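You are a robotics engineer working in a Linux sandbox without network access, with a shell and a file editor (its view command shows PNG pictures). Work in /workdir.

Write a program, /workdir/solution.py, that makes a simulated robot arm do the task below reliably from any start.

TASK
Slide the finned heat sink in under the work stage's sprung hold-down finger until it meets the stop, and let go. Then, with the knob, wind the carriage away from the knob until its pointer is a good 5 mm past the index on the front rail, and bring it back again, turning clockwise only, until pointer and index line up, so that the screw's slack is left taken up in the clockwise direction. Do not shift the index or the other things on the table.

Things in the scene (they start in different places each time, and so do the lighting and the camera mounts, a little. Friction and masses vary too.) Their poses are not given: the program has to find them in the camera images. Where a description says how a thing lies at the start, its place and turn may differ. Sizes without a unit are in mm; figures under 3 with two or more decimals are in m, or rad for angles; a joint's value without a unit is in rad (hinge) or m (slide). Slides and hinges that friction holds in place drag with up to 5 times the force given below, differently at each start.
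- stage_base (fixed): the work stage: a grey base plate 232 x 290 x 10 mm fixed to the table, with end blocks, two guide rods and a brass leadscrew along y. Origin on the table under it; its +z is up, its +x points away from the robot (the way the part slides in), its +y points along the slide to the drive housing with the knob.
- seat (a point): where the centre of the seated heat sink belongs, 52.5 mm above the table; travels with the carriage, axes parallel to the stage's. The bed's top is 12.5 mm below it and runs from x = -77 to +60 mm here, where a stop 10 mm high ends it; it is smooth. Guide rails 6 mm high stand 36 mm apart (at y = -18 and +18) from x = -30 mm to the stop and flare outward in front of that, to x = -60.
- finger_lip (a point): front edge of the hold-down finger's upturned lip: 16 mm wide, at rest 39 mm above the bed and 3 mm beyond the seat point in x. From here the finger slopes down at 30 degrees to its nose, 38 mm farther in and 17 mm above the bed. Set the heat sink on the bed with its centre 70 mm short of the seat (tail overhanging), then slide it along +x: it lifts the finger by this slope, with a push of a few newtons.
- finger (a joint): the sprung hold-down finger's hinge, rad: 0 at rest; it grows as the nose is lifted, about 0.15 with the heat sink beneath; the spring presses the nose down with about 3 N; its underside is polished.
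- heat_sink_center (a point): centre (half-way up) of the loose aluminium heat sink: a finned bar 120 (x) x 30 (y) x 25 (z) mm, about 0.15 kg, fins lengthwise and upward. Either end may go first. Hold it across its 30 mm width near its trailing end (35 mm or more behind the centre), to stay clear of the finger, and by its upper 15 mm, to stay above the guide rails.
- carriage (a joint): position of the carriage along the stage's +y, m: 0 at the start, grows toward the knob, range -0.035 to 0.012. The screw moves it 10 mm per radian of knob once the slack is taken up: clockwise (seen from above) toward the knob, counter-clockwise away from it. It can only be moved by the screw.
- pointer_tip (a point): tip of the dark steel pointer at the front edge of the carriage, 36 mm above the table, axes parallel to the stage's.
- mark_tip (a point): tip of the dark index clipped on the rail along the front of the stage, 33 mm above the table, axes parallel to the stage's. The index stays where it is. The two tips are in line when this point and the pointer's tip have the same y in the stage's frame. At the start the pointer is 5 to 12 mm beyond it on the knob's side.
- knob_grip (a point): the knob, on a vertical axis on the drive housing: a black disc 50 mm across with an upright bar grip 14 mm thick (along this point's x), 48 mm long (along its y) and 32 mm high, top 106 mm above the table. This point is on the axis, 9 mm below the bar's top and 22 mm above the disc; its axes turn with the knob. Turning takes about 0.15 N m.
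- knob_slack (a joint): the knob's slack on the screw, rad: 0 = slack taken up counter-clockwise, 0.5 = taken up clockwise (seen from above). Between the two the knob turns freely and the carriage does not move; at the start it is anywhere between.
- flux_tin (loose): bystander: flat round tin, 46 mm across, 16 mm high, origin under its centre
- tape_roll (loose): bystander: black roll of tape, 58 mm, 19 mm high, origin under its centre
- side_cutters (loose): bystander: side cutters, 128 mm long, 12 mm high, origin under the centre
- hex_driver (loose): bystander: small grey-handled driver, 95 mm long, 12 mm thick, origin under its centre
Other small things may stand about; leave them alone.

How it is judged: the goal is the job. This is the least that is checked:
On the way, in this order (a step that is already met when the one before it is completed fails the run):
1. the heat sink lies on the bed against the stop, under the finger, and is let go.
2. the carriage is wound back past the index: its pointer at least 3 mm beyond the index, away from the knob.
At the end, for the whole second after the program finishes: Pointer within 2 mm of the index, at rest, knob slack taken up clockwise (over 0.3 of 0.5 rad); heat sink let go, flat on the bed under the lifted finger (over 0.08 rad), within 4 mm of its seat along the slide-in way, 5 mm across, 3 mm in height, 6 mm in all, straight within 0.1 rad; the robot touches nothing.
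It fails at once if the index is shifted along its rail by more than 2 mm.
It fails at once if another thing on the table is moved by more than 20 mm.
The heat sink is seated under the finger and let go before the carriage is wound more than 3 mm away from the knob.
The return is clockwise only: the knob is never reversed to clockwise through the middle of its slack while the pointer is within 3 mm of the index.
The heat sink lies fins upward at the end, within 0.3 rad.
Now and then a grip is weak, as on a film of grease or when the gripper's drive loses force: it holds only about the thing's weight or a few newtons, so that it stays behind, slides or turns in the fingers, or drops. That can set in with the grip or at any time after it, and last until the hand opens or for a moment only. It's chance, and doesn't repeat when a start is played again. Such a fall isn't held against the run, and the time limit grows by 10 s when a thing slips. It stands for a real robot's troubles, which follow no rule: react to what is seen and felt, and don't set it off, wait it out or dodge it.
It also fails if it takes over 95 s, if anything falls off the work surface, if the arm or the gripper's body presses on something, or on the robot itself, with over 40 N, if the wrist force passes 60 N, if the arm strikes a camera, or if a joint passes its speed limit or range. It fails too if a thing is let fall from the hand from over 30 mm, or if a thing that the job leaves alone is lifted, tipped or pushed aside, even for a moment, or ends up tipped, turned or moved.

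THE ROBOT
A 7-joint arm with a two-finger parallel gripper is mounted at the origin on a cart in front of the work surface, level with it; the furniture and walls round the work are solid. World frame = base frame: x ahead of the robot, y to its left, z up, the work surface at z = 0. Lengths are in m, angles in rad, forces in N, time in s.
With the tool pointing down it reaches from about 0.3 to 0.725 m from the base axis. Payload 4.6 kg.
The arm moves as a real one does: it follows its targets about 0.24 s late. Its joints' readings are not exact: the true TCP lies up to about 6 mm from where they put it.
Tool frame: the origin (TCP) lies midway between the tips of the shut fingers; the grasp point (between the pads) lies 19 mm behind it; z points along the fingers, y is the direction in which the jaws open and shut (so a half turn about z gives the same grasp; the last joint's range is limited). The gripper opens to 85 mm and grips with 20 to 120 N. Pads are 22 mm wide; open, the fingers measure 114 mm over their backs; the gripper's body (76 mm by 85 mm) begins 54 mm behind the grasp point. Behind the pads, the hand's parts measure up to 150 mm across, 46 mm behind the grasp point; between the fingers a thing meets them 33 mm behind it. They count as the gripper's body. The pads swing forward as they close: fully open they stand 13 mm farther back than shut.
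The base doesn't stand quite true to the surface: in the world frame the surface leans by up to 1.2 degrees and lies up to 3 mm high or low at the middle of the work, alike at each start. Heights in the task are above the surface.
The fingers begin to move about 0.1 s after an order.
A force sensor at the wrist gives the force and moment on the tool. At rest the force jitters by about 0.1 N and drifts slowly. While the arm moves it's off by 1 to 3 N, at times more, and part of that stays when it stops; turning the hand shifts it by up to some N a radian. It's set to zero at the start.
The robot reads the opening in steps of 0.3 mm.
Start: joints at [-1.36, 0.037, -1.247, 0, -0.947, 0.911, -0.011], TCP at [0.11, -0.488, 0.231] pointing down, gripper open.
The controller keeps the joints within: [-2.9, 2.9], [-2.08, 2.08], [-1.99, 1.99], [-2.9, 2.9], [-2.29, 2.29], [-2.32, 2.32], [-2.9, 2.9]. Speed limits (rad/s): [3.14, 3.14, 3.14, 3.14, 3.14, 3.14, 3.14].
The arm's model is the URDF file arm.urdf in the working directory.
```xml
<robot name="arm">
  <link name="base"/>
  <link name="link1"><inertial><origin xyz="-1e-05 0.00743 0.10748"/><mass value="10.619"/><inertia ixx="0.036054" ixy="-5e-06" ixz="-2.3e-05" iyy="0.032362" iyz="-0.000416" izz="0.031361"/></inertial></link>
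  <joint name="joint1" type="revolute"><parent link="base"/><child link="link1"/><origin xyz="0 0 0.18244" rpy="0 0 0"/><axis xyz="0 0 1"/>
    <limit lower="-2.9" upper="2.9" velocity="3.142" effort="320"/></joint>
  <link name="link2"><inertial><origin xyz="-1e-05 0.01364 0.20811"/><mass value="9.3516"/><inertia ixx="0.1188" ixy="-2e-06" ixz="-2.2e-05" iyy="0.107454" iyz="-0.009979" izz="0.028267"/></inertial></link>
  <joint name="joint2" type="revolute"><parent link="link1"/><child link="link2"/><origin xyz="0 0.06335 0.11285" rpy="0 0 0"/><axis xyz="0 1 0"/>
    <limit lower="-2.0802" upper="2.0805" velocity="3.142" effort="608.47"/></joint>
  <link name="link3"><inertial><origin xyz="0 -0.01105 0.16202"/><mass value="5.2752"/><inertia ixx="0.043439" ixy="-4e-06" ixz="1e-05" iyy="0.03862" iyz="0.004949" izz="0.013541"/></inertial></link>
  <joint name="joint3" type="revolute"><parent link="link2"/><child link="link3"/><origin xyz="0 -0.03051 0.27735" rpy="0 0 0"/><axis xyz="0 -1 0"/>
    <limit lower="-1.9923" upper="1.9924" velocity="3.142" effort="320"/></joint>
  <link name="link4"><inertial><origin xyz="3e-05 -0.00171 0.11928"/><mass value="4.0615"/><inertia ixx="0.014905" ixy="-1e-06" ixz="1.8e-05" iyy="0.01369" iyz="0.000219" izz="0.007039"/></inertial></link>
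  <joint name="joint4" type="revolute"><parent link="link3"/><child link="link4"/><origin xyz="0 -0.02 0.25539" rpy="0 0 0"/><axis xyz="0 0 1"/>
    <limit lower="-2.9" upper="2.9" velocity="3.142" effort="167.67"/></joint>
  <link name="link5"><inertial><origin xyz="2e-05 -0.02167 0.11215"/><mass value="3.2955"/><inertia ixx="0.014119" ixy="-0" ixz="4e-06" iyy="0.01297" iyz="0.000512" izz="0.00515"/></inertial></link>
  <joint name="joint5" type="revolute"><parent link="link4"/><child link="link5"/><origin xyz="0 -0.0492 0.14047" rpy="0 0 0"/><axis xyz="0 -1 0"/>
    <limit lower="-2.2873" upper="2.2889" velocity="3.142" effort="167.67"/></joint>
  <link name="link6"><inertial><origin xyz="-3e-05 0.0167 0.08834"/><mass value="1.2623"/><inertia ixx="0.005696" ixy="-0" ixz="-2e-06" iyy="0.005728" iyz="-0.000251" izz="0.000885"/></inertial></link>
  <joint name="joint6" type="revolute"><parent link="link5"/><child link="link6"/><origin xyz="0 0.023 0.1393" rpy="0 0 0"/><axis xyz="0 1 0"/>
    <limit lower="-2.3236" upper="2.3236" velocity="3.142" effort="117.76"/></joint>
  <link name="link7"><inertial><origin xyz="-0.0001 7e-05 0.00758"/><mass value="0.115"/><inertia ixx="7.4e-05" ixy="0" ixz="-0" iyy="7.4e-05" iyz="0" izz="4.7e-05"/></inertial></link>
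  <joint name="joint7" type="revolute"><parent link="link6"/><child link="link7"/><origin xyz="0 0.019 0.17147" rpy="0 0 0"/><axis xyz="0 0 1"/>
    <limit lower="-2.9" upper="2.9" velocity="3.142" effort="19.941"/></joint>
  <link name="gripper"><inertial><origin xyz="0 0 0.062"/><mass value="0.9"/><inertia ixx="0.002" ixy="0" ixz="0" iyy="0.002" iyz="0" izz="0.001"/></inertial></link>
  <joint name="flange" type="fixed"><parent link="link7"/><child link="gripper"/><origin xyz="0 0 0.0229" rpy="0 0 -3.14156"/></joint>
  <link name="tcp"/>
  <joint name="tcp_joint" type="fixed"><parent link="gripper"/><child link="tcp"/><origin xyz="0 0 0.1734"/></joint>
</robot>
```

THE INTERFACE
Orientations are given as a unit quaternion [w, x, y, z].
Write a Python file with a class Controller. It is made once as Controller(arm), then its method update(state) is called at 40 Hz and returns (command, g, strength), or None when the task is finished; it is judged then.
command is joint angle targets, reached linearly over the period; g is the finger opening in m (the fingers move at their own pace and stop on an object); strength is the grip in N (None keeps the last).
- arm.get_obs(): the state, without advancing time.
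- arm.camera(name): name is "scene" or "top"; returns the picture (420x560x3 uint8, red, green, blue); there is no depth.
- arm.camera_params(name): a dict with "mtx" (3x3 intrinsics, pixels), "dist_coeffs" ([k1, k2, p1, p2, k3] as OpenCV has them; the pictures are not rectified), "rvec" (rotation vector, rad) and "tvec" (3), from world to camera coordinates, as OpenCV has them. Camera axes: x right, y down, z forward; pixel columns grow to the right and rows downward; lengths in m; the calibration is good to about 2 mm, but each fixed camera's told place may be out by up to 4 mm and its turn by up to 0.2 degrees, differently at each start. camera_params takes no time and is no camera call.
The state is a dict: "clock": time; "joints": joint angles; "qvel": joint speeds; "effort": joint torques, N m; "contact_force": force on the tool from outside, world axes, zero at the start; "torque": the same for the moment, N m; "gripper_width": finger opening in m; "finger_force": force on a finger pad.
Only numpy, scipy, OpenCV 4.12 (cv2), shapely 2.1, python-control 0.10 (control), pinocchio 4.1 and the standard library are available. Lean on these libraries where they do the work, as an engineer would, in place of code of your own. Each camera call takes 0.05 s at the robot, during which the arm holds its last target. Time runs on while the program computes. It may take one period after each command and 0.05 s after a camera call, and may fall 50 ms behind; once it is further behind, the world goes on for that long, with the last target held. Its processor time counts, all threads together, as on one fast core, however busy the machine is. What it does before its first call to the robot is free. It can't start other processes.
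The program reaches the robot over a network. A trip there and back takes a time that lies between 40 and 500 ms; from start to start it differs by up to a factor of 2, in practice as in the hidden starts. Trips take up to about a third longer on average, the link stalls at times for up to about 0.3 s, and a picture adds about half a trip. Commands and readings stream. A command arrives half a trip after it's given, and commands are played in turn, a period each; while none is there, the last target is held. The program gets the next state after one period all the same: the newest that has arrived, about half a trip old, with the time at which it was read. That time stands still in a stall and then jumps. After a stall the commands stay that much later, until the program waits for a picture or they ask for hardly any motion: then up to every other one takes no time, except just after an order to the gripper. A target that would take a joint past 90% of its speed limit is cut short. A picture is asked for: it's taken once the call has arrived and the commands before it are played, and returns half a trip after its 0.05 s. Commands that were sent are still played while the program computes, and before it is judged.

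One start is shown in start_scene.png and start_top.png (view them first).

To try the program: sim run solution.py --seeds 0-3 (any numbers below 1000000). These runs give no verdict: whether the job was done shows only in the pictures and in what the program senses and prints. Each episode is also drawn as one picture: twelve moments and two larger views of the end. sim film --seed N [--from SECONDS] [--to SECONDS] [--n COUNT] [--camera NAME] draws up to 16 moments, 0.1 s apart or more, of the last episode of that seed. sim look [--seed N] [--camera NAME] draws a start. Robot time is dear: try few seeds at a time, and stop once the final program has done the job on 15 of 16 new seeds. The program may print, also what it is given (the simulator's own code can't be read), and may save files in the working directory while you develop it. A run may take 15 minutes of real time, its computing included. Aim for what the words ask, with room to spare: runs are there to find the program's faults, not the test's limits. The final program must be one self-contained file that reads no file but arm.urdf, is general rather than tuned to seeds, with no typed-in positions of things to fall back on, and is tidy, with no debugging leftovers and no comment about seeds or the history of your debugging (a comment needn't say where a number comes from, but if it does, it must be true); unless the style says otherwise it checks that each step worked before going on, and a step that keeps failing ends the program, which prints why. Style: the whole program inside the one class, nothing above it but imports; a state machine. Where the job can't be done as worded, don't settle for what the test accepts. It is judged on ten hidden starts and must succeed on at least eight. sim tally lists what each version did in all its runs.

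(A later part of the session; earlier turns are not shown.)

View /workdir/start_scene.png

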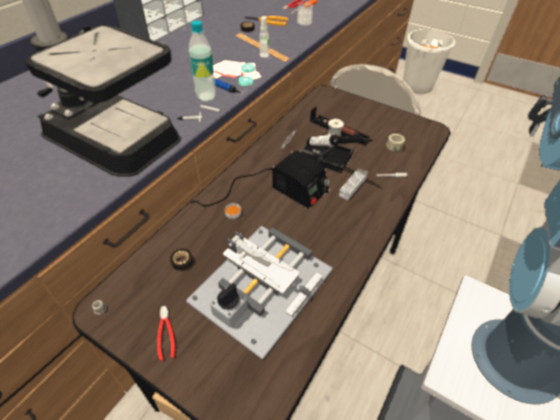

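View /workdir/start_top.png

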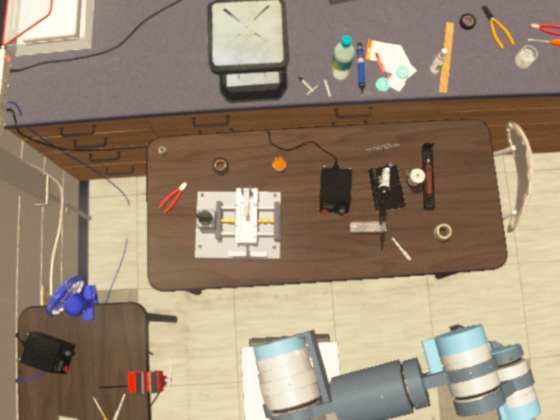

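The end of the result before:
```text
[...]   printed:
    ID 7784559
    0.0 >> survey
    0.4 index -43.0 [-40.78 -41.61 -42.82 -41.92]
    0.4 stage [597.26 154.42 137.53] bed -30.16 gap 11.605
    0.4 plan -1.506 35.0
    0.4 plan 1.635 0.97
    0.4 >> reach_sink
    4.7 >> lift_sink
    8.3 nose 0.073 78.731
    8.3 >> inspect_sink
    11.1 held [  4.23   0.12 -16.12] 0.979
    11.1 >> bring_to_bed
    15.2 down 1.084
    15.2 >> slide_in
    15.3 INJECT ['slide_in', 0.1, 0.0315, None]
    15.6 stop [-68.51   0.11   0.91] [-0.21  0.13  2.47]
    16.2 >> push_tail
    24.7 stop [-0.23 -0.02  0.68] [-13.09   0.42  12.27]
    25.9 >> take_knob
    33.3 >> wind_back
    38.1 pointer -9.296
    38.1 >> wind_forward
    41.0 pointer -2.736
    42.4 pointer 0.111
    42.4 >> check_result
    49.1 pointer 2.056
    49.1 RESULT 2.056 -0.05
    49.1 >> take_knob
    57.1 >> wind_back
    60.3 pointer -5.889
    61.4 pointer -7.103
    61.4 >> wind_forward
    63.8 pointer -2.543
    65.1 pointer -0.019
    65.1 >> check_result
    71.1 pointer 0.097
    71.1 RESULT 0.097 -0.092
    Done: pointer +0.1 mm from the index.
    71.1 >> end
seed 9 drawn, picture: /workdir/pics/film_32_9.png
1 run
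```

```bash
cd /workdir; cat solution.py | head -c 29000
```

```bash
cd /workdir; cat solution.py | tail -c +29001; awk 'length>115' solution.py; python3 -m pyflakes solution.py
```

```text
import cv2
import numpy as np
import pinocchio as pin
from scipy.ndimage import map_coordinates, spline_filter
from scipy.optimize import least_squares


class Controller:
    """Seats the heat sink on the work stage, then winds the carriage to the index.

    A state machine: each state is a generator that yields once per period and returns
    the next state. Everything is in the table frame (the world frame, leaned to the work
    surface). A thing's pose is (x, y, yaw); the hand's pose is (x, y, z, yaw).
    """

    PERIOD = 0.025
    CAMERAS = ("top", "scene")

    # The work surface: its slopes along x and y, and its height below the base axis.
    TABLE_SLOPE, TABLE_HEIGHT = (0.0205, 0.002), -0.0097
    # Where the joints put the TCP, less where it is.
    HAND_BIAS = np.array([0.0028, 0.0012, 0.003])

    # Shape of the stage, in its own frame.
    PLATE_HALF, PLATE_TOP = (0.116, 0.145), 0.010
    BED_HALF_WIDTH, BED_ENDS, BED_TOP, SEAT_X = 0.036, (-0.067, 0.121), 0.040, 0.010
    RAIL_X, RAIL_ENDS, RAIL_TOP = -0.102, (-0.100, 0.030), 0.022
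    INDEX_HALF_WIDTH, INDEX_TOP = 0.006, 0.033
    KNOB_AXIS, DISC_RADIUS, DISC_TOP = (0.010, 0.105), 0.025, 0.074
    BAR_HALF, BAR_TOP = (0.007, 0.024), 0.106
    BAR_THICKNESS = 2 * BAR_HALF[0]
    LEAD, SLACK = 0.010, 0.5

    SINK_HALF, SINK_HEIGHT = (0.060, 0.015), 0.025
    SINK_WIDTH = 2 * SINK_HALF[1]
    GRIP_BACK, GRIP_HEIGHT = 0.041, 0.011   # fingertips: behind the sink's centre, above its base
    CARRY_HEIGHT = 0.056                    # of the sink's base
    ENTRY, FLARE_ENTRY = -0.070, -0.110     # sink centre from the seat: nose between the rails, in their flare
    INSPECTION_X = 0.42                     # the carried sink is inspected this far ahead of the base
    TRAVEL_HEIGHT = 0.14                    # of the empty hand over the stage
    OVERTRAVEL = 0.007                      # how far the pointer is wound past the index
    LIGHT_GRIP, FIRM_GRIP, STOP_FORCE = 20.0, 80.0, 13.0
    PAD_HALF_WIDTH, WRIST_RANGE = 0.011, 2.8

    CELL = 0.002                            # grid of the map of the work area
    GLARE = 0.0006                          # pale things look this much bigger all round

    class Failure(Exception):
        """The job cannot be finished."""

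    def __init__(self, arm):
        self.arm = arm
        self.model = pin.buildModelFromUrdf("arm.urdf")
        self.data = self.model.createData()
        self.tcp = self.model.getFrameId("tcp")
        self.table = pin.SE3(pin.rpy.rpyToMatrix(self.TABLE_SLOPE[1], -self.TABLE_SLOPE[0], 0.0),
                             np.array([0.0, 0.0, self.TABLE_HEIGHT]))
        self.cells = np.moveaxis(np.mgrid[0.3:0.82:self.CELL, -0.6:0.6:self.CELL], 0, -1)
        self.lenses = {name: arm.camera_params(name) for name in self.CAMERAS}
        self.mounts = {name: (pin.SE3(cv2.Rodrigues(lens["rvec"])[0], lens["tvec"]) * self.table).inverse()
                       for name, lens in self.lenses.items()}
        self.pictures, self.splines, self.tries = {}, {}, {}
        self.joints = None
        self.opening, self.strength = 0.085, self.LIGHT_GRIP
        self.state = self.survey()

    def update(self, obs):
        self.obs = obs
        if self.joints is None:
            self.joints = self.posture = np.array(obs["joints"])
            self.home = self.hand_pose(self.joints)
            self.target = self.home.copy()
        self.hand = self.hand_pose(obs["joints"])
        self.force = obs["contact_force"] @ self.table.rotation
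        self.moment = obs["torque"] @ self.table.rotation
        while self.state is not None:
            try:
                next(self.state)
                return self.solve_joints(), self.opening, self.strength
            except StopIteration as finished:
                self.state = finished.value
            except self.Failure as reason:
                print(f"Giving up: {reason}.")
                self.state = None
        return None

    def count_try(self, step, limit):
        self.tries[step] = self.tries.get(step, 0) + 1
        if self.tries[step] > limit:
            raise self.Failure(f"could not {step} in {limit} tries")

    # ------------------------------------------------------------------ geometry

    @staticmethod
    def rot(yaw):
        return pin.rpy.rpyToMatrix(0.0, 0.0, float(yaw))

    @staticmethod
    def wrap(angle, period=2 * np.pi):
        return (angle + period / 2) % period - period / 2

    @staticmethod
    def median(values):
        """The median of the values that are not nan; nan if there are none."""
        return np.nanmedian(values) if np.isfinite(values).any() else np.nan

    def to_table(self, pose, points):
        """Points of a thing at a pose, in the table frame."""
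        return np.asarray(points, float) @ self.rot(pose[2]).T + [pose[0], pose[1], 0.0]

    def to_stage(self, xy):
        return (np.asarray(xy)[..., :2] - self.stage[:2]) @ self.rot(self.stage[2])[:2, :2]

    @staticmethod
    def outline(half, height, spacing):
        """Points along the sides of a rectangle, and their outward normals."""
        points, normals = [], []
        for axis in (0, 1):
            reach = half[1 - axis] - spacing
            for along in np.linspace(-reach, reach, int(2 * reach / spacing) + 1):
                for side in (-1, 1):
                    normal = side * np.eye(3)[axis]
                    points.append(normal * half[axis] + along * np.eye(3)[1 - axis] + [0, 0, height])
                    normals.append(normal)
        return np.array(points), np.array(normals)

    # -------------------------------------------------------------------- vision

    def pixels(self, camera, points):
        """Where a camera sees points of the table frame."""
        lens, mount = self.lenses[camera], self.mounts[camera]
        rays = (points - mount.translation) @ mount.rotation
        flat = rays[..., :2] / rays[..., 2:]
        r2 = (flat ** 2).sum(-1, keepdims=True)
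        k1, k2, _, _, k3 = lens["dist_coeffs"]
        flat *= 1 + r2 * (k1 + r2 * (k2 + r2 * k3))
        return flat * np.diag(lens["mtx"])[:2] + lens["mtx"][:2, 2]

    def eye(self, camera, pose):
        """A camera's place in the frame of a thing."""
        return (self.mounts[camera].translation - [pose[0], pose[1], 0.0]) @ self.rot(pose[2])

    def brightness(self, camera, pose, points):
        uv = self.pixels(camera, self.to_table(pose, points))
        return map_coordinates(self.splines[camera], [uv[..., 1], uv[..., 0]],
                               mode="nearest", prefilter=False)

    def store_picture(self, camera, picture):
        self.pictures[camera] = picture.astype(np.float32)
        self.splines[camera] = spline_filter(self.pictures[camera].mean(2))

    def edge_offsets(self, camera, pose, points, normals, reach):
        """How far along each normal the picture darkens most steeply, and by how much per mm."""
        steps, step = np.linspace(-reach, reach, 25, retstep=True)
        profiles = self.brightness(camera, pose, points[:, None] + normals[:, None] * steps[:, None])
        fall = -np.gradient(profiles, 1000 * step, axis=1)
        peak = fall[:, 1:-1].argmax(1) + 1
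        before, at, after = (fall[np.arange(len(points)), peak + k] for k in (-1, 0, 1))
        shift = 0.5 * (before - after) / np.minimum(before - 2 * at + after, -1e-6)
        return steps[peak] + np.clip(shift, -1, 1) * step, at

    def fit_outline(self, camera, pose, points, normals, search):
        """Fits a bright outline near a pose; returns the pose and the share of the outline seen."""
        steps = np.arange(-search, search + 1e-6, 0.002)
        shifts = np.array([(x, y, 0.0) for x in steps for y in steps])
        moved = points + shifts[:, None]
        contrast = (self.brightness(camera, pose, moved - 0.0025 * normals)
                    - self.brightness(camera, pose, moved + 0.0025 * normals))
        best = shifts[np.clip(contrast, 0, 80).sum(1).argmax()]
        pose = np.append(self.to_table(pose, best)[:2], pose[2])
        slopes = np.column_stack([normals[:, :2], np.cross(points, normals)[:, 2]])
        for reach in (0.007, 0.004, 0.004):
            offsets, fall = self.edge_offsets(camera, pose, points, normals, reach)
            fit = least_squares(lambda u: 1000 * (slopes @ u - offsets), np.zeros(3),
                                lambda u: 1000 * slopes, loss="cauchy", f_scale=200 * reach)
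            pose = np.append(self.to_table(pose, [*fit.x[:2], 0])[:2], pose[2] + fit.x[2])
        return pose, np.mean((abs(fit.fun) < 2.5) & (fall > 3))

    def plan_view(self, height):
        """The top picture resampled on the map of the work area, at a height above the table."""
        points = np.dstack([self.cells, np.full(self.cells.shape[:2], height)])
        uv = self.pixels("top", points).astype(np.float32)
        return cv2.remap(self.pictures["top"], uv, None, cv2.INTER_LINEAR)

    def metal_mask(self, height):
        """The cells of the map that are much paler than the table."""
        pale = self.plan_view(height).min(2).astype(np.uint8)
        return cv2.threshold(pale, 0, 1, cv2.THRESH_OTSU)[1]

    def find_stage(self):
        """The stage's pose as each camera sees it, or None."""
        mask = cv2.morphologyEx(self.metal_mask(self.PLATE_TOP), cv2.MORPH_CLOSE, np.ones((3, 3)))
        pose, _ = self.match_box(mask, self.PLATE_HALF, np.arange(-0.7, 0.71, 0.04), shrink=2)
        points, normals = self.outline(self.PLATE_HALF, self.PLATE_TOP, 0.006)
        poses = {}
        for camera in self.CAMERAS:
            pose, seen = self.fit_outline(camera, pose, points, normals, 0.016)
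            if seen < 0.5:
                return None
            poses[camera] = pose
        return poses

    def match_box(self, mask, half, yaws, shrink=1):
        """The pose of the rectangle that is fullest inside and emptiest all round, and its score."""
        mask = mask[::shrink, ::shrink].astype(np.float32)
        cell, rim = self.CELL * shrink, 0.012
        span = int((np.hypot(*half) + rim) / cell)
        grid = np.moveaxis(np.mgrid[-span:span + 1, -span:span + 1], 0, -1) * cell
        best_pose, best_score = None, -np.inf
        for yaw in yaws:
            outside = (abs(grid @ self.rot(yaw)[:2, :2]) - half).max(-1)
            inner, ring = outside < 0, (outside > 0.002) & (outside < rim)
            scores = cv2.filter2D(mask, -1, inner / inner.sum() - ring / ring.sum())
            if scores.max() > best_score:
                row, col = np.unravel_index(scores.argmax(), scores.shape)
                best_pose = np.append(self.cells[row * shrink, col * shrink], yaw)
                best_score = scores.max()
        return best_pose, best_score

    def sink_silhouette(self, camera, pose, base):
        """The sink's top edges, or its bottom edges on the sides that face the camera."""
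        points, normals = self.outline(self.SINK_HALF, base + self.SINK_HEIGHT, 0.003)
        points[((self.eye(camera, pose) - points) * normals).sum(1) > 0, 2] = base
        return points + self.GLARE * normals, normals

    def find_sink(self):
        """The pose of the heat sink where it lies on the table, or None."""
        mask = self.metal_mask(self.SINK_HEIGHT)
        mask[(abs(self.to_stage(self.cells)) < np.add(self.PLATE_HALF, 0.008)).all(-1)] = 0
        pose, score = self.match_box(mask, self.SINK_HALF, np.arange(0, np.pi, 0.09))
        pose, seen = self.fit_outline("top", pose, *self.sink_silhouette("top", pose, 0.0), 0.008)
        if score < 0.6 or seen < 0.5:
            return None
        return pose + self.stage - self.stage_seen["top"]

    def side_edge(self, camera, xs, y, height, side, reach):
        """The stage y of an edge near y that darkens toward side * y, or nan if it is not clear."""
        normals = np.tile([0.0, side, 0.0], (len(xs), 1))
        for span in (reach, 0.003):
            points = np.array([(x, y, height) for x in xs])
            offsets, fall = self.edge_offsets(camera, self.stage_seen[camera], points, normals, span)
            y += side * np.median(offsets)
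        agree = abs(offsets - np.median(offsets)) < 0.001
        if np.median(fall) < 4 or agree.mean() < 0.6:
            return np.nan
        return y + side * (offsets[agree].mean() - np.median(offsets))

    def find_knob(self):
        """The turn of the knob's bar on the stage, up to a half turn.

        Draws the knob at every turn, each face in one shade, and takes the drawing
        that explains the pictures best.
        """
        turns = np.arange(-np.pi / 2, np.pi / 2, 0.04)
        misfit = np.zeros(len(turns))
        span, mm = 60, 0.001
        grid = np.moveaxis(np.mgrid[-span:span + 1, -span:span + 1], 0, -1) * mm
        radius = np.linalg.norm(grid, axis=-1)
        bar = np.array([(1, 1), (-1, 1), (-1, -1), (1, -1)]) * self.BAR_HALF
        rim = np.array([self.rot(a)[:2, 0] for a in np.arange(0, 2 * np.pi, 0.2)]) * self.DISC_RADIUS

        def paint(labels, corners, label):
            hull = cv2.convexHull(np.int32(16 * (np.vstack(corners)[:, [1, 0]] / mm + span)))
            return cv2.fillConvexPoly(labels, hull, label, shift=4)

        for camera, stage in self.stage_seen.items():
            pose = np.append(self.to_table(stage, [*self.KNOB_AXIS, 0])[:2], stage[2])
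            eye = self.eye(camera, pose)
            lean = (self.BAR_TOP - self.DISC_TOP) / (eye[2] - self.BAR_TOP)
            shade = self.brightness(camera, pose, np.dstack([grid, np.full_like(radius, self.DISC_TOP)]))
            area = paint(np.zeros(radius.shape, np.uint8), [rim, rim + lean * (rim - eye[:2])], 1) > 0
            shade = np.minimum(shade, np.percentile(shade[radius < 0.02], 80) + 20)[area]
            for i, turn in enumerate(turns):
                foot = bar @ self.rot(turn)[:2, :2].T
                head = foot + lean * (foot - eye[:2])
                labels = np.uint8(radius < self.DISC_RADIUS)
                for k in range(4):
                    if (foot[k - 1] + foot[k]) @ eye[:2] > 0:
                        paint(labels, [foot[[k - 1, k]], head[[k - 1, k]]], 2 + k % 2)
                paint(labels, [head], 1)
                faces = cv2.GaussianBlur(np.eye(4)[labels], (0, 0), 2)[area]
                faces[:, 0] = np.minimum(3 * faces[:, 0], 1)
                faces[:, 1:] *= (1 - faces[:, :1]) / (faces[:, 1:].sum(1, keepdims=True) + 1e-9)
                misfit[i] += np.log(np.var(shade - faces @ np.linalg.lstsq(faces, shade)[0]))
        return turns[misfit.argmin()]

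    def bed_edges(self, camera, near):
        """The bed's centre line as given by stretches of its two long sides (nan where hidden)."""
        half = self.BED_HALF_WIDTH + self.GLARE
        stretches = np.linspace(self.BED_ENDS[0] + 0.005, self.BED_ENDS[1] - 0.005, 91).reshape(7, -1)
        return np.array([[self.side_edge(camera, xs, near + side * half, self.BED_TOP, side, 0.005) - side * half
                          for xs in stretches] for side in (1, -1)])

    def find_pointer(self, expected):
        """How far the pointer is on the knob's side of the index, or nan.

        The pointer's own outline is confused with its shadow, so this follows the bed,
        on whose centre line it sits.
        """
        travel = {}
        for camera in self.CAMERAS:
            moved = self.bed_edges(camera, self.index_y + expected) - self.bed_start[camera]
            travel[camera] = [self.median(side) for side in moved]
        # Glare cancels between two sides; the side facing the scene camera is the crispest.
        return self.pointer_start + self.median(
            [np.mean(travel["top"]), np.mean(travel["scene"]), travel["scene"][0]])

    def stripe(self, x, height, half_width, sign):
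        """The stage y of the pale (sign 1) or dark (-1) stripe that crosses the stage at x."""
        ys = np.arange(self.RAIL_ENDS[0] + 0.02, self.RAIL_ENDS[1] - 0.02, 0.001)

        def row(offset):
            return self.brightness("scene", self.stage_seen["scene"], [(x, y + offset, height) for y in ys])

        steps = [sign * (row(side * (half_width - 0.004)) - row(side * (half_width + 0.004)))
                 for side in (1, -1)]
        return ys[(np.min(steps, 0) + np.mean(steps, 0)).argmax()]

    def find_bed(self):
        """The stage y of the bed's centre line, to a millimetre or two."""
        return self.stripe(self.BED_ENDS[0] + 0.01, self.BED_TOP, self.BED_HALF_WIDTH, 1)

    def find_index(self):
        """The index's stage y from its edges on the pale rail, or nan."""
        near = self.stripe(self.RAIL_X, self.RAIL_TOP, self.INDEX_HALF_WIDTH + 0.003, -1) + 0.003
        found = []
        for camera, stage in self.stage_seen.items():
            eye = self.eye(camera, stage) - [self.RAIL_X, near, 0.0]
            for side in (1, -1):
                height = self.RAIL_TOP if side * eye[1] > 0 else self.INDEX_TOP
                xs = self.RAIL_X + np.linspace(-0.004, 0.004, 7) + (height - self.RAIL_TOP) * eye[0] / eye[2]
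                half = side * (self.INDEX_HALF_WIDTH - self.GLARE)
                found.append(self.side_edge(camera, xs, near + half, height, -side, 0.007) - half)
        return self.median(found) if np.isfinite(found).sum() > 1 else np.nan

    def find_obstacles(self):
        """Points above the table that both cameras see as part of the tall black bench equipment."""
        cells = self.cells[::2, ::2]
        cells = cells[(abs(self.to_stage(cells)) > self.PLATE_HALF).any(-1)]
        points = np.concatenate([np.insert(cells, 2, z, axis=1) for z in np.arange(0.04, 0.25, 0.008)])

        def sample(image, camera, where):
            return map_coordinates(image, self.pixels(camera, where).T[::-1], order=0)

        for camera in self.CAMERAS:
            red, _, blue = cv2.split(self.pictures[camera] + 5)
            light, brown = (image / np.median(sample(image, camera, np.insert(cells, 2, 0, axis=1)))
                            for image in (red, cv2.blur(red / blue, (3, 3))))
            floor = cv2.erode(np.uint8(light > 1.2), np.ones((15, 15)))
            table_edge = cv2.dilate(floor, np.ones((29, 29))) > 0
            black = np.uint8((light < 0.9) & (brown < 0.9) & ~table_edge)
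            blobs = cv2.connectedComponents(black)[1]
            bulky = np.isin(blobs, blobs[cv2.erode(black, np.ones((6, 6))) > 0])
            points = points[sample(np.uint8(bulky), camera, points) > 0]
        return points

    def held_sink_error(self, sink):
        """How far the carried sink is from a pose beside the stage (along, across, turn), or None."""
        stage = self.stage_seen["scene"]
        middle = np.array([self.SINK_HALF[0] / 2, 0.0, 0.0])    # of the front half, which the hand leaves in view
        place = np.append(self.to_stage(self.to_table(sink, middle)), 0.0)
        expected = np.append(self.to_table(stage, place)[:2], sink[2])
        points, normals = self.sink_silhouette("scene", sink, self.CARRY_HEIGHT)
        front = points[:, 0] > 0
        pose, seen = self.fit_outline("scene", expected, points[front] - middle, normals[front], 0.016)
        return (pose - expected) @ self.rot(sink[2]) if seen > 0.5 else None

    # -------------------------------------------------------------------- motion

    def tcp_frame(self, joints):
        pin.framesForwardKinematics(self.model, self.data, joints)
        return self.data.oMf[self.tcp]

    def hand_pose(self, joints):
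        frame = self.table.actInv(self.tcp_frame(joints))
        rough = joints[0] - joints[6]
        yaw = rough + self.wrap(np.arctan2(frame.rotation[1, 0], frame.rotation[0, 0]) - rough)
        return np.append(frame.translation - self.HAND_BIAS, yaw)

    def solve_joints(self):
        """Joint angles for the target pose, keeping the arm's shape near its start posture."""
        goal = self.table * pin.SE3(pin.rpy.rpyToMatrix(np.pi, 0.0, self.target[3]),
                                    self.target[:3] + self.HAND_BIAS)
        for pull in (0.1, 0.0, 0.0):
            frame = self.tcp_frame(self.joints)
            error = np.append(goal.translation - frame.translation,
                              pin.log3(goal.rotation @ frame.rotation.T))
            jacobian = pin.computeFrameJacobian(self.model, self.data, self.joints, self.tcp,
                                                pin.LOCAL_WORLD_ALIGNED)
            drift = pull * (self.posture - self.joints) * [0, 1, 1, 1, 1, 1, 0]
            self.joints = self.joints + drift + np.linalg.pinv(jacobian) @ (error - jacobian @ drift)
        return self.joints

    @staticmethod
    def wrist_angle(pose):
        """About where the last joint stands at a hand pose."""
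        return np.arctan2(pose[1], pose[0]) - pose[3]

    def wait(self, seconds):
        until = self.obs["clock"] + seconds
        while self.obs["clock"] < until:
            yield

    def progress(self, start, goal, speed):
        """The shares of the way between two poses, one a period, starting and ending smoothly."""
        turn = abs(self.wrist_angle(goal) - self.wrist_angle(start))
        seconds = 0.4 + max(np.linalg.norm((goal - start)[:3]) / speed, turn / 1.1)
        u = np.linspace(0, 1, int(seconds / self.PERIOD) + 1)[1:]
        return u ** 3 * (10 - 15 * u + 6 * u ** 2)

    def move(self, goal, speed=0.27):
        start = self.target.copy()
        for share in self.progress(start, goal, speed):
            self.target = start + share * (goal - start)
            yield

    def move_to_height(self, height, speed=0.15):
        yield from self.move(np.array([*self.target[:2], height, self.target[3]]), speed)

    def withdraw(self, height):
        """Takes the arm and its shadow out of the cameras' way."""
        yield from self.move_to_height(height)
        yield from self.move(self.home)

    def settle(self):
        """Waits until the hand has caught up with its target."""
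        until = self.obs["clock"] + 1.5
        while (abs(self.hand - self.target) > [0.0003, 0.0003, 0.0003, 0.005]).any() and self.obs["clock"] < until:
            yield

    def tare(self):
        """Takes the wrist's present readings as its zero."""
        yield from self.settle()
        readings = []
        for _ in self.wait(0.25):
            readings.append((self.force, self.moment))
            yield
        self.force_zero, self.moment_zero = np.mean(readings, 0)

    def wait_for_fingers(self, done, seconds=2.0):
        """Waits until the fingers' opening passes a test; returns whether it did."""
        for _ in self.wait(seconds):
            if done(self.obs["gripper_width"]):
                return True
            yield
        return False

    def open_fingers(self, opening):
        self.opening = opening
        if not (yield from self.wait_for_fingers(lambda width: width > opening - 0.002)):
            raise self.Failure("the fingers do not open")

    def close_fingers(self):
        """Closes the fingers lightly, then tightens them gradually."""
        self.opening, self.strength = 0.0, self.LIGHT_GRIP
        yield from self.wait_for_fingers(lambda width: width < 0.002 or self.obs["finger_force"] > 10)
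        self.target[2] += 0.0007    # the pads swing forward as they tighten
        for strength in np.linspace(self.LIGHT_GRIP, self.FIRM_GRIP, 14):
            self.strength = strength
            yield
        yield from self.wait_for_fingers(
            lambda width: width < 0.002 or self.obs["finger_force"] > 0.9 * self.FIRM_GRIP, 0.7)
        yield from self.wait(0.1)

    def spans(self, thickness):
        """Whether the fingers have stopped on something this thick; the pads give a little."""
        return -0.0035 < self.obs["gripper_width"] - thickness < 0.001

    def grip_is_firm(self):
        return self.obs["finger_force"] > 0.5 * self.FIRM_GRIP

    def grips(self, thickness):
        return self.spans(thickness) and self.grip_is_firm()

    def look(self, cameras=CAMERAS):
        for camera in cameras:
            self.store_picture(camera, self.arm.camera(camera))
        yield

    # ----------------------------------------------------- handling the heat sink

    def holding(self, sink, base):
        """The hand's pose when it holds the sink at a pose, its base at a height."""
        return np.append(self.to_table(sink, [-self.GRIP_BACK, 0.0, base + self.GRIP_HEIGHT]), sink[2])

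    def hand_is_empty(self):
        return self.obs["gripper_width"] < 0.8 * self.SINK_HEIGHT

    def slipped(self, pressure):
        """In a sound carry the force on the pads is steady; it jumps when the sink moves in them."""
        return abs(self.obs["finger_force"] - pressure) > 1.5

    def held_sink(self):
        """The pose of the sink that goes with the hand's target."""
        pose = self.target[[0, 1, 3]]
        return np.append(self.to_table(pose, [self.GRIP_BACK, 0.0, 0.0])[:2], pose[2])

    def on_bed(self, along):
        """Where to send the sink so that it lies on the bed, its centre this far from the seat."""
        place = np.append([self.SEAT_X + along, self.index_y + self.pointer] - self.sink_error, 0.0)
        return np.append(self.to_table(self.stage, place)[:2], self.stage[2])

    def beside_stage(self):
        """The pose at which the carried sink is inspected: over the table, off the stage's end."""
        place = self.to_table(self.stage, [0.0, -self.PLATE_HALF[1] - 0.055, 0.0])
        y = place[1] + (self.INSPECTION_X - place[0]) * np.tan(self.stage[2])
        return np.array([self.INSPECTION_X, y, self.stage[2]])

    def clearance(self, poses):
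        """The least gap between the hand and the obstacles on a way through some poses."""
        least = 1.0
        for start, end in zip(poses, poses[1:]):
            for pose in np.linspace(start, end, 2 + int(np.linalg.norm((end - start)[:3]) / 0.02)):
                points = self.obstacles - pose[:3]
                points = points[(points[:, 2] > -0.02) & (abs(points[:, :2]).max(1) < 0.13)] @ self.rot(pose[3])
                fingers = np.linalg.norm(np.maximum(abs(points[:, :2]) - (0.02, 0.07), 0), axis=1)
                wrist = np.linalg.norm(points[:, :2], axis=1) - 0.05
                gaps = np.minimum(np.hypot(fingers, np.maximum(points[:, 2] - 0.12, 0)),
                                  wrist + np.maximum(0.07 - points[:, 2], 0))
                least = gaps.min(initial=least)
        return least

    def choose_end(self, sink):
        """The sink's pose with the end for its tail that leaves the hand more room and less to turn."""
        beside, choices = self.beside_stage(), []
        for half_turns in (-1, 0, 1):
            turn = self.wrap(sink[2] - beside[2], np.pi) + half_turns * np.pi
            pose = np.append(sink[:2], beside[2] + turn)
            grasp = self.holding(pose, 0.0)
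            if abs(self.wrist_angle(grasp)) < self.WRIST_RANGE:
                carry = [self.holding(p, self.CARRY_HEIGHT) for p in np.linspace(pose, beside, 6)]
                room = min(self.clearance([self.target, carry[0], grasp, *carry]), 0.035)
                choices.append((room - 0.002 * abs(turn), pose))
        return max(choices, key=lambda choice: choice[0])[1]

    def carry(self, goal, speed):
        """Carries the sink, turning it about its centre; stops and returns False at a slip or a knock."""
        start, pressure, moment = self.held_sink(), self.obs["finger_force"], self.moment
        for share in self.progress(self.target, self.holding(goal, self.CARRY_HEIGHT), speed):
            if self.slipped(pressure) or np.linalg.norm(self.moment - moment) > 0.3:
                return False
            moment = 0.95 * moment + 0.05 * self.moment     # follows the drift as the hand turns
            self.target = self.holding(start + share * (goal - start), self.CARRY_HEIGHT)
            yield
        return True

    def push(self, goal, tolerance):
        """Pushes along the bed, giving way to the bed and its rails.

        Returns whether the stop was felt within the tolerance of the hand's goal. The target
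        never leads the hand by much, which bounds the force however late the readings are.
        """
        axes, held = self.rot(self.stage[2]), self.spans(self.SINK_WIDTH)
        for _ in self.wait(18.0):
            force = (self.force - self.force_zero) @ axes
            at, aim = (self.hand - goal)[:3] @ axes, (self.target - goal)[:3] @ axes
            blocked = -force[0] > self.STOP_FORCE * (1.0 if at[0] > -tolerance else 1.5)
            if blocked or at[0] > tolerance or (held and not self.spans(self.SINK_WIDTH)):
                break
            speed, lead = (0.022, 0.007) if aim[0] < -0.004 else (0.007, 0.004)
            excess = force - np.clip(force, [-6, -1.5, -np.inf], [6, 1.5, 5])
            speed /= 1 + np.sum((excess / [8, 3, 12]) ** 2)
            aim[0] = min(aim[0] + speed * self.PERI
```

```text
OD, max(aim[0], at[0] + lead))
            aim[1] += 0.0004 * excess[1] * self.PERIOD
            aim[2] = min(aim[2] + 0.0001 * excess[2] * self.PERIOD, 0.008)
            self.target[:3] = goal[:3] + axes @ aim
            yield
        self.target[:3] = goal[:3] + axes @ [at[0] - 0.0003, *aim[1:]]
        yield from self.wait(0.3)
        return blocked and abs(at[0]) < tolerance

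    # ---------------------------------------------------------- handling the knob

    def above_knob(self):
        """The hand's pose over the knob, the way round that leaves the wrist room to wind back."""
        pose = np.append(self.to_table(self.stage, [*self.KNOB_AXIS, self.TRAVEL_HEIGHT]),
                         self.stage[2] + self.find_knob() + np.pi / 2)
        pose[3] += np.pi * np.round((self.wrist_angle(pose) - 1.2) / np.pi)
        return pose

    def give_way(self):
        """Lets the knob lead the hand sideways; returns the side force."""
        force = (self.force - self.force_zero)[:2]
        size = np.linalg.norm(force)
        if size > 3:
            self.target[:2] += 0.00015 * force * (1 - 3 / size) * self.PERIOD
        return size

    def hold_knob(self, steps):
        for _ in steps:
            self.give_way()
            yield

    def grip_knob(self):
        """Closes slowly on the bar, so that the hand can centre itself on it."""
        while True:
            self.count_try("keep hold of the knob", 6)
            yield from self.open_fingers(max(self.opening, 0.038))
            yield from self.tare()
            self.strength, self.opening = self.LIGHT_GRIP, 0.032
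            while self.opening > self.BAR_THICKNESS - 0.002:
                self.opening -= 0.012 * self.PERIOD / (1 + (self.give_way() / 8) ** 2)
                yield
            yield from self.hold_knob(self.close_fingers())
            if self.grips(self.BAR_THICKNESS):
                return

    def turn_knob(self, angle):
        """Turns the knob, counter-clockwise positive, gripping anew if the bar prises the fingers apart."""
        goal = self.target[3] + angle
        if self.wrist_angle(self.target) - angle > self.WRIST_RANGE:
            raise self.Failure("the carriage does not follow the knob within the wrist's range")
        for _ in self.wait(25.0):
            if not self.grips(self.BAR_THICKNESS):
                yield from self.grip_knob()
            if self.target[3] == goal and abs(self.hand[3] - goal) < 0.02:
                return
            step = 0.65 * self.PERIOD / (1 + (self.give_way() / 15) ** 2)
            self.target[3] = np.clip(goal, self.target[3] - step, self.target[3] + step)
            yield
        raise self.Failure("the knob does not turn")

    def read_pointer(self, expected):
        for _ in range(3):
            yield from self.look()
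            self.pointer = self.find_pointer(expected)
            if np.isfinite(self.pointer):
                return
        raise self.Failure("the carriage cannot be seen")

    # -------------------------------------------------------------------- states

    def survey(self):
        """Finds the stage, its carriage, index and knob, and the tall things on the table."""
        self.count_try("find the stage with its carriage and index", 3)
        yield from self.look()
        self.stage_seen = self.find_stage()
        if self.stage_seen is None:
            return self.survey()
        self.stage = 0.4 * self.stage_seen["top"] + 0.6 * self.stage_seen["scene"]
        near = self.find_bed()
        self.bed_start = {camera: self.bed_edges(camera, near) for camera in self.CAMERAS}
        self.index_y = self.find_index()
        self.pointer = self.pointer_start = self.median(list(self.bed_start.values())) - self.index_y
        if not 0.003 < self.pointer < 0.014:
            return self.survey()
        self.knob = self.above_knob()
        self.obstacles = self.find_obstacles()
        return self.reach_sink()

    def reach_sink(self):
        self.count_try("find and pick up the heat sink", 4)
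        sink = self.find_sink()
        if sink is None:
            yield from self.look(["top"])
            return self.reach_sink()
        sink = self.choose_end(sink)
        self.opening = 0.058
        yield from self.move(self.holding(sink, 0.04))
        yield from self.move(self.holding(sink, 0.0), 0.08)
        return self.lift_sink()

    def lift_sink(self):
        """Grips and lifts the sink; the moment of its weight shows that its nose came up too."""
        self.count_try("lift the heat sink", 6)
        yield from self.tare()
        unloaded = self.moment_zero
        yield from self.close_fingers()
        if self.spans(self.SINK_HEIGHT):
            self.count_try("grip the heat sink fins upward", 1)
            return self.look_again()
        for _ in self.move_to_height(self.CARRY_HEIGHT + self.GRIP_HEIGHT, 0.08):
            if not self.grip_is_firm():
                return self.put_down(self.lift_sink)
            yield
        yield from self.tare()
        nose_weight = (self.moment_zero - unloaded) @ self.rot(self.target[3])[:, 1]
        if nose_weight < 0.025 or not self.grip_is_firm():
            return self.put_down(self.lift_sink)
        return self.inspect_sink()

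    def inspect_sink(self):
        """Brings the sink beside the stage and measures there how it sits in the hand."""
        if not (yield from self.carry(self.beside_stage(), 0.16)):
            return self.put_down(self.lift_sink)
        pressure = self.obs["finger_force"]
        yield from self.tare()
        yield from self.look(["scene"])
        error = self.held_sink_error(self.beside_stage())
        if self.slipped(pressure) or not self.grips(self.SINK_WIDTH):
            return self.put_down(self.lift_sink)
        if error is None or (abs(error[:2]) > 0.012).any():
            return self.put_down(self.look_again)
        if abs(error[2]) > 0.08:    # to this camera, a drooping nose looks like a turn
            return self.put_down(self.lift_sink)
        self.sink_error = error[:2]
        return self.bring_to_bed()

    def bring_to_bed(self, along=ENTRY):
        """Sets the sink down between the guide rails, or in their wider flare if it lands on one."""
        entry = self.holding(self.on_bed(along), self.CARRY_HEIGHT)
        level = yield from self.carry(self.on_bed(along), 0.1)
        if not level:
            if np.linalg.norm((self.hand - entry)[:2]) > 0.015:
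                return self.back_off()
            # The nose has sunk onto the bed, where lowering the hand lays the sink flat again.
            yield from self.move(entry, 0.03)
        yield from self.move_to_height(self.BED_TOP + self.GRIP_HEIGHT + 0.0015, 0.025)
        yield from self.wait(0.5)
        if not level or self.force[2] - self.force_zero[2] < 6:
            return self.slide_in()
        if along == self.FLARE_ENTRY:
            return self.back_off()
        yield from self.move(entry, 0.05)
        yield from self.settle()
        return self.bring_to_bed(self.FLARE_ENTRY)

    def back_off(self):
        """Takes the sink off the stage to start afresh; a knock may have moved the carriage."""
        clear = np.array([*self.hand[:2], self.CARRY_HEIGHT + self.GRIP_HEIGHT + 0.02, self.target[3]])
        while (self.target != clear).any():
            self.target = np.clip(clear, self.target - 0.25 * self.PERIOD, self.target + 0.25 * self.PERIOD)
            yield
        yield from self.move(self.holding(self.beside_stage(), clear[2] - self.GRIP_HEIGHT), 0.1)
        return self.put_down(self.look_again)

    def put_down(self, next_state):
        """After a slip: lays the sink on the table, where it swings flat, and opens the hand."""
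        for _ in self.move_to_height(min(self.target[2], self.SINK_HEIGHT - 0.002), 0.05):
            if self.hand_is_empty():
                break
            yield
        for _ in self.wait(3.0):
            landed = self.force[2] - self.force_zero[2] > 15
            if landed or self.hand_is_empty() or self.target[2] < self.GRIP_HEIGHT + 0.001:
                break
            self.target[2] -= np.clip(self.target[2] - self.hand[2] + 0.0015, 0, 0.01 * self.PERIOD)
            yield
        self.target[2] = max(self.target[2], self.hand[2])
        if self.hand_is_empty():
            return self.look_again()
        yield from self.open_fingers(0.05)
        yield from self.move_to_height(self.GRIP_HEIGHT)
        return next_state()

    def look_again(self):
        yield from self.open_fingers(0.058)
        yield from self.withdraw(0.08)
        yield from self.look(["scene"])
        yield from self.read_pointer(self.find_bed() - self.index_y)
        self.knob = self.above_knob()
        return self.reach_sink()

    def slide_in(self):
        goal = self.holding(self.on_bed(0.0), self.BED_TOP)
        seated = not self.hand_is_empty() and (yield from self.push(goal, 0.006))
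        # The sink is centred in the jaws, so its sideways error is the hand's, at the knob too.
        self.knob[:3] -= self.sink_error[1] * self.rot(self.stage[2])[:, 1]
        yield from self.open_fingers(0.046)
        return self.take_knob() if seated else self.push_tail()

    def push_tail(self):
        """When the sink has stayed behind in the fingers: pushes it home by its end."""
        self.count_try("push the heat sink against the stop", 3)
        ahead = np.append(self.rot(self.stage[2])[:, 0], 0.0)
        goal_x = self.SEAT_X - self.SINK_HALF[0] - self.PAD_HALF_WIDTH
        goal = self.target + (goal_x - self.to_stage(self.target)[0]) * ahead
        goal[2] = self.BED_TOP + self.GRIP_HEIGHT - 0.001
        yield from self.move(goal - 0.08 * ahead, 0.1)
        yield from self.tare()
        yield from self.close_fingers()
        behind_tail = self.hand_is_empty()
        seated = yield from self.push(goal, 0.009)
        if behind_tail:
            yield from self.move(self.target - 0.006 * ahead)
        yield from self.open_fingers(0.046)
        return self.take_knob() if seated and behind_tail else self.push_tail()

    def take_knob(self):
        if self.target[2] < self.TRAVEL_HEIGHT:
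            yield from self.move_to_height(self.TRAVEL_HEIGHT)
        self.opening = 0.07     # wide enough to pass the bar however it is turned
        yield from self.move(self.knob)
        yield from self.move_to_height(self.DISC_TOP + 0.008, 0.1)
        yield from self.grip_knob()
        return self.wind_back()

    def wind_back(self):
        """Winds counter-clockwise until the pointer is seen well past the index."""
        slack = 0.8 * self.SLACK    # a guess that errs on the far side
        for _ in range(3):
            angle = slack + (self.pointer + self.OVERTRAVEL) / self.LEAD
            room = self.wrist_angle(self.target) + self.WRIST_RANGE
            if angle > room:
                yield from self.turn_knob(room)
                yield from self.read_pointer(self.pointer - max(room - 0.6 * slack, 0) * self.LEAD)
                yield from self.open_fingers(0.046)
                self.knob[3] = self.target[3] - np.pi
                return self.take_knob()
            yield from self.turn_knob(angle)
            yield from self.read_pointer(-self.OVERTRAVEL - 0.4 * slack * self.LEAD)
            if self.pointer < 0.001 - self.OVERTRAVEL:
                return self.wind_forward()
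            slack = 0.0
        raise self.Failure("the pointer does not get past the index")

    def wind_forward(self):
        """Winds clockwise only: through the slack to just short of the index, then the rest."""
        short = -0.0025
        yield from self.turn_knob(-self.SLACK - (short - self.pointer) / self.LEAD)
        yield from self.read_pointer(short)
        for _ in range(3):
            if self.pointer > -0.0005:
                break
            yield from self.turn_knob(self.pointer / self.LEAD)
            yield from self.read_pointer(0.0)
        return self.check_result()

    def check_result(self):
        """Lets go, and reads pointer and knob once more without the arm's shadow."""
        yield from self.hold_knob(self.wait(0.4))
        self.knob = np.array([*self.hand[:2], self.TRAVEL_HEIGHT, self.hand[3]])
        yield from self.open_fingers(0.046)
        yield from self.withdraw(self.TRAVEL_HEIGHT)
        yield from self.read_pointer(0.0)
        turned_back = self.wrap(self.above_knob()[3] - self.knob[3], np.pi)
        if abs(self.pointer) < 0.0012 and turned_back < 0.2:
            print(f"Done: pointer {1000 * self.pointer:+.1f} mm from the index.")
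            return None
        self.count_try("correct the pointer", 1)
        return self.take_knob()
```

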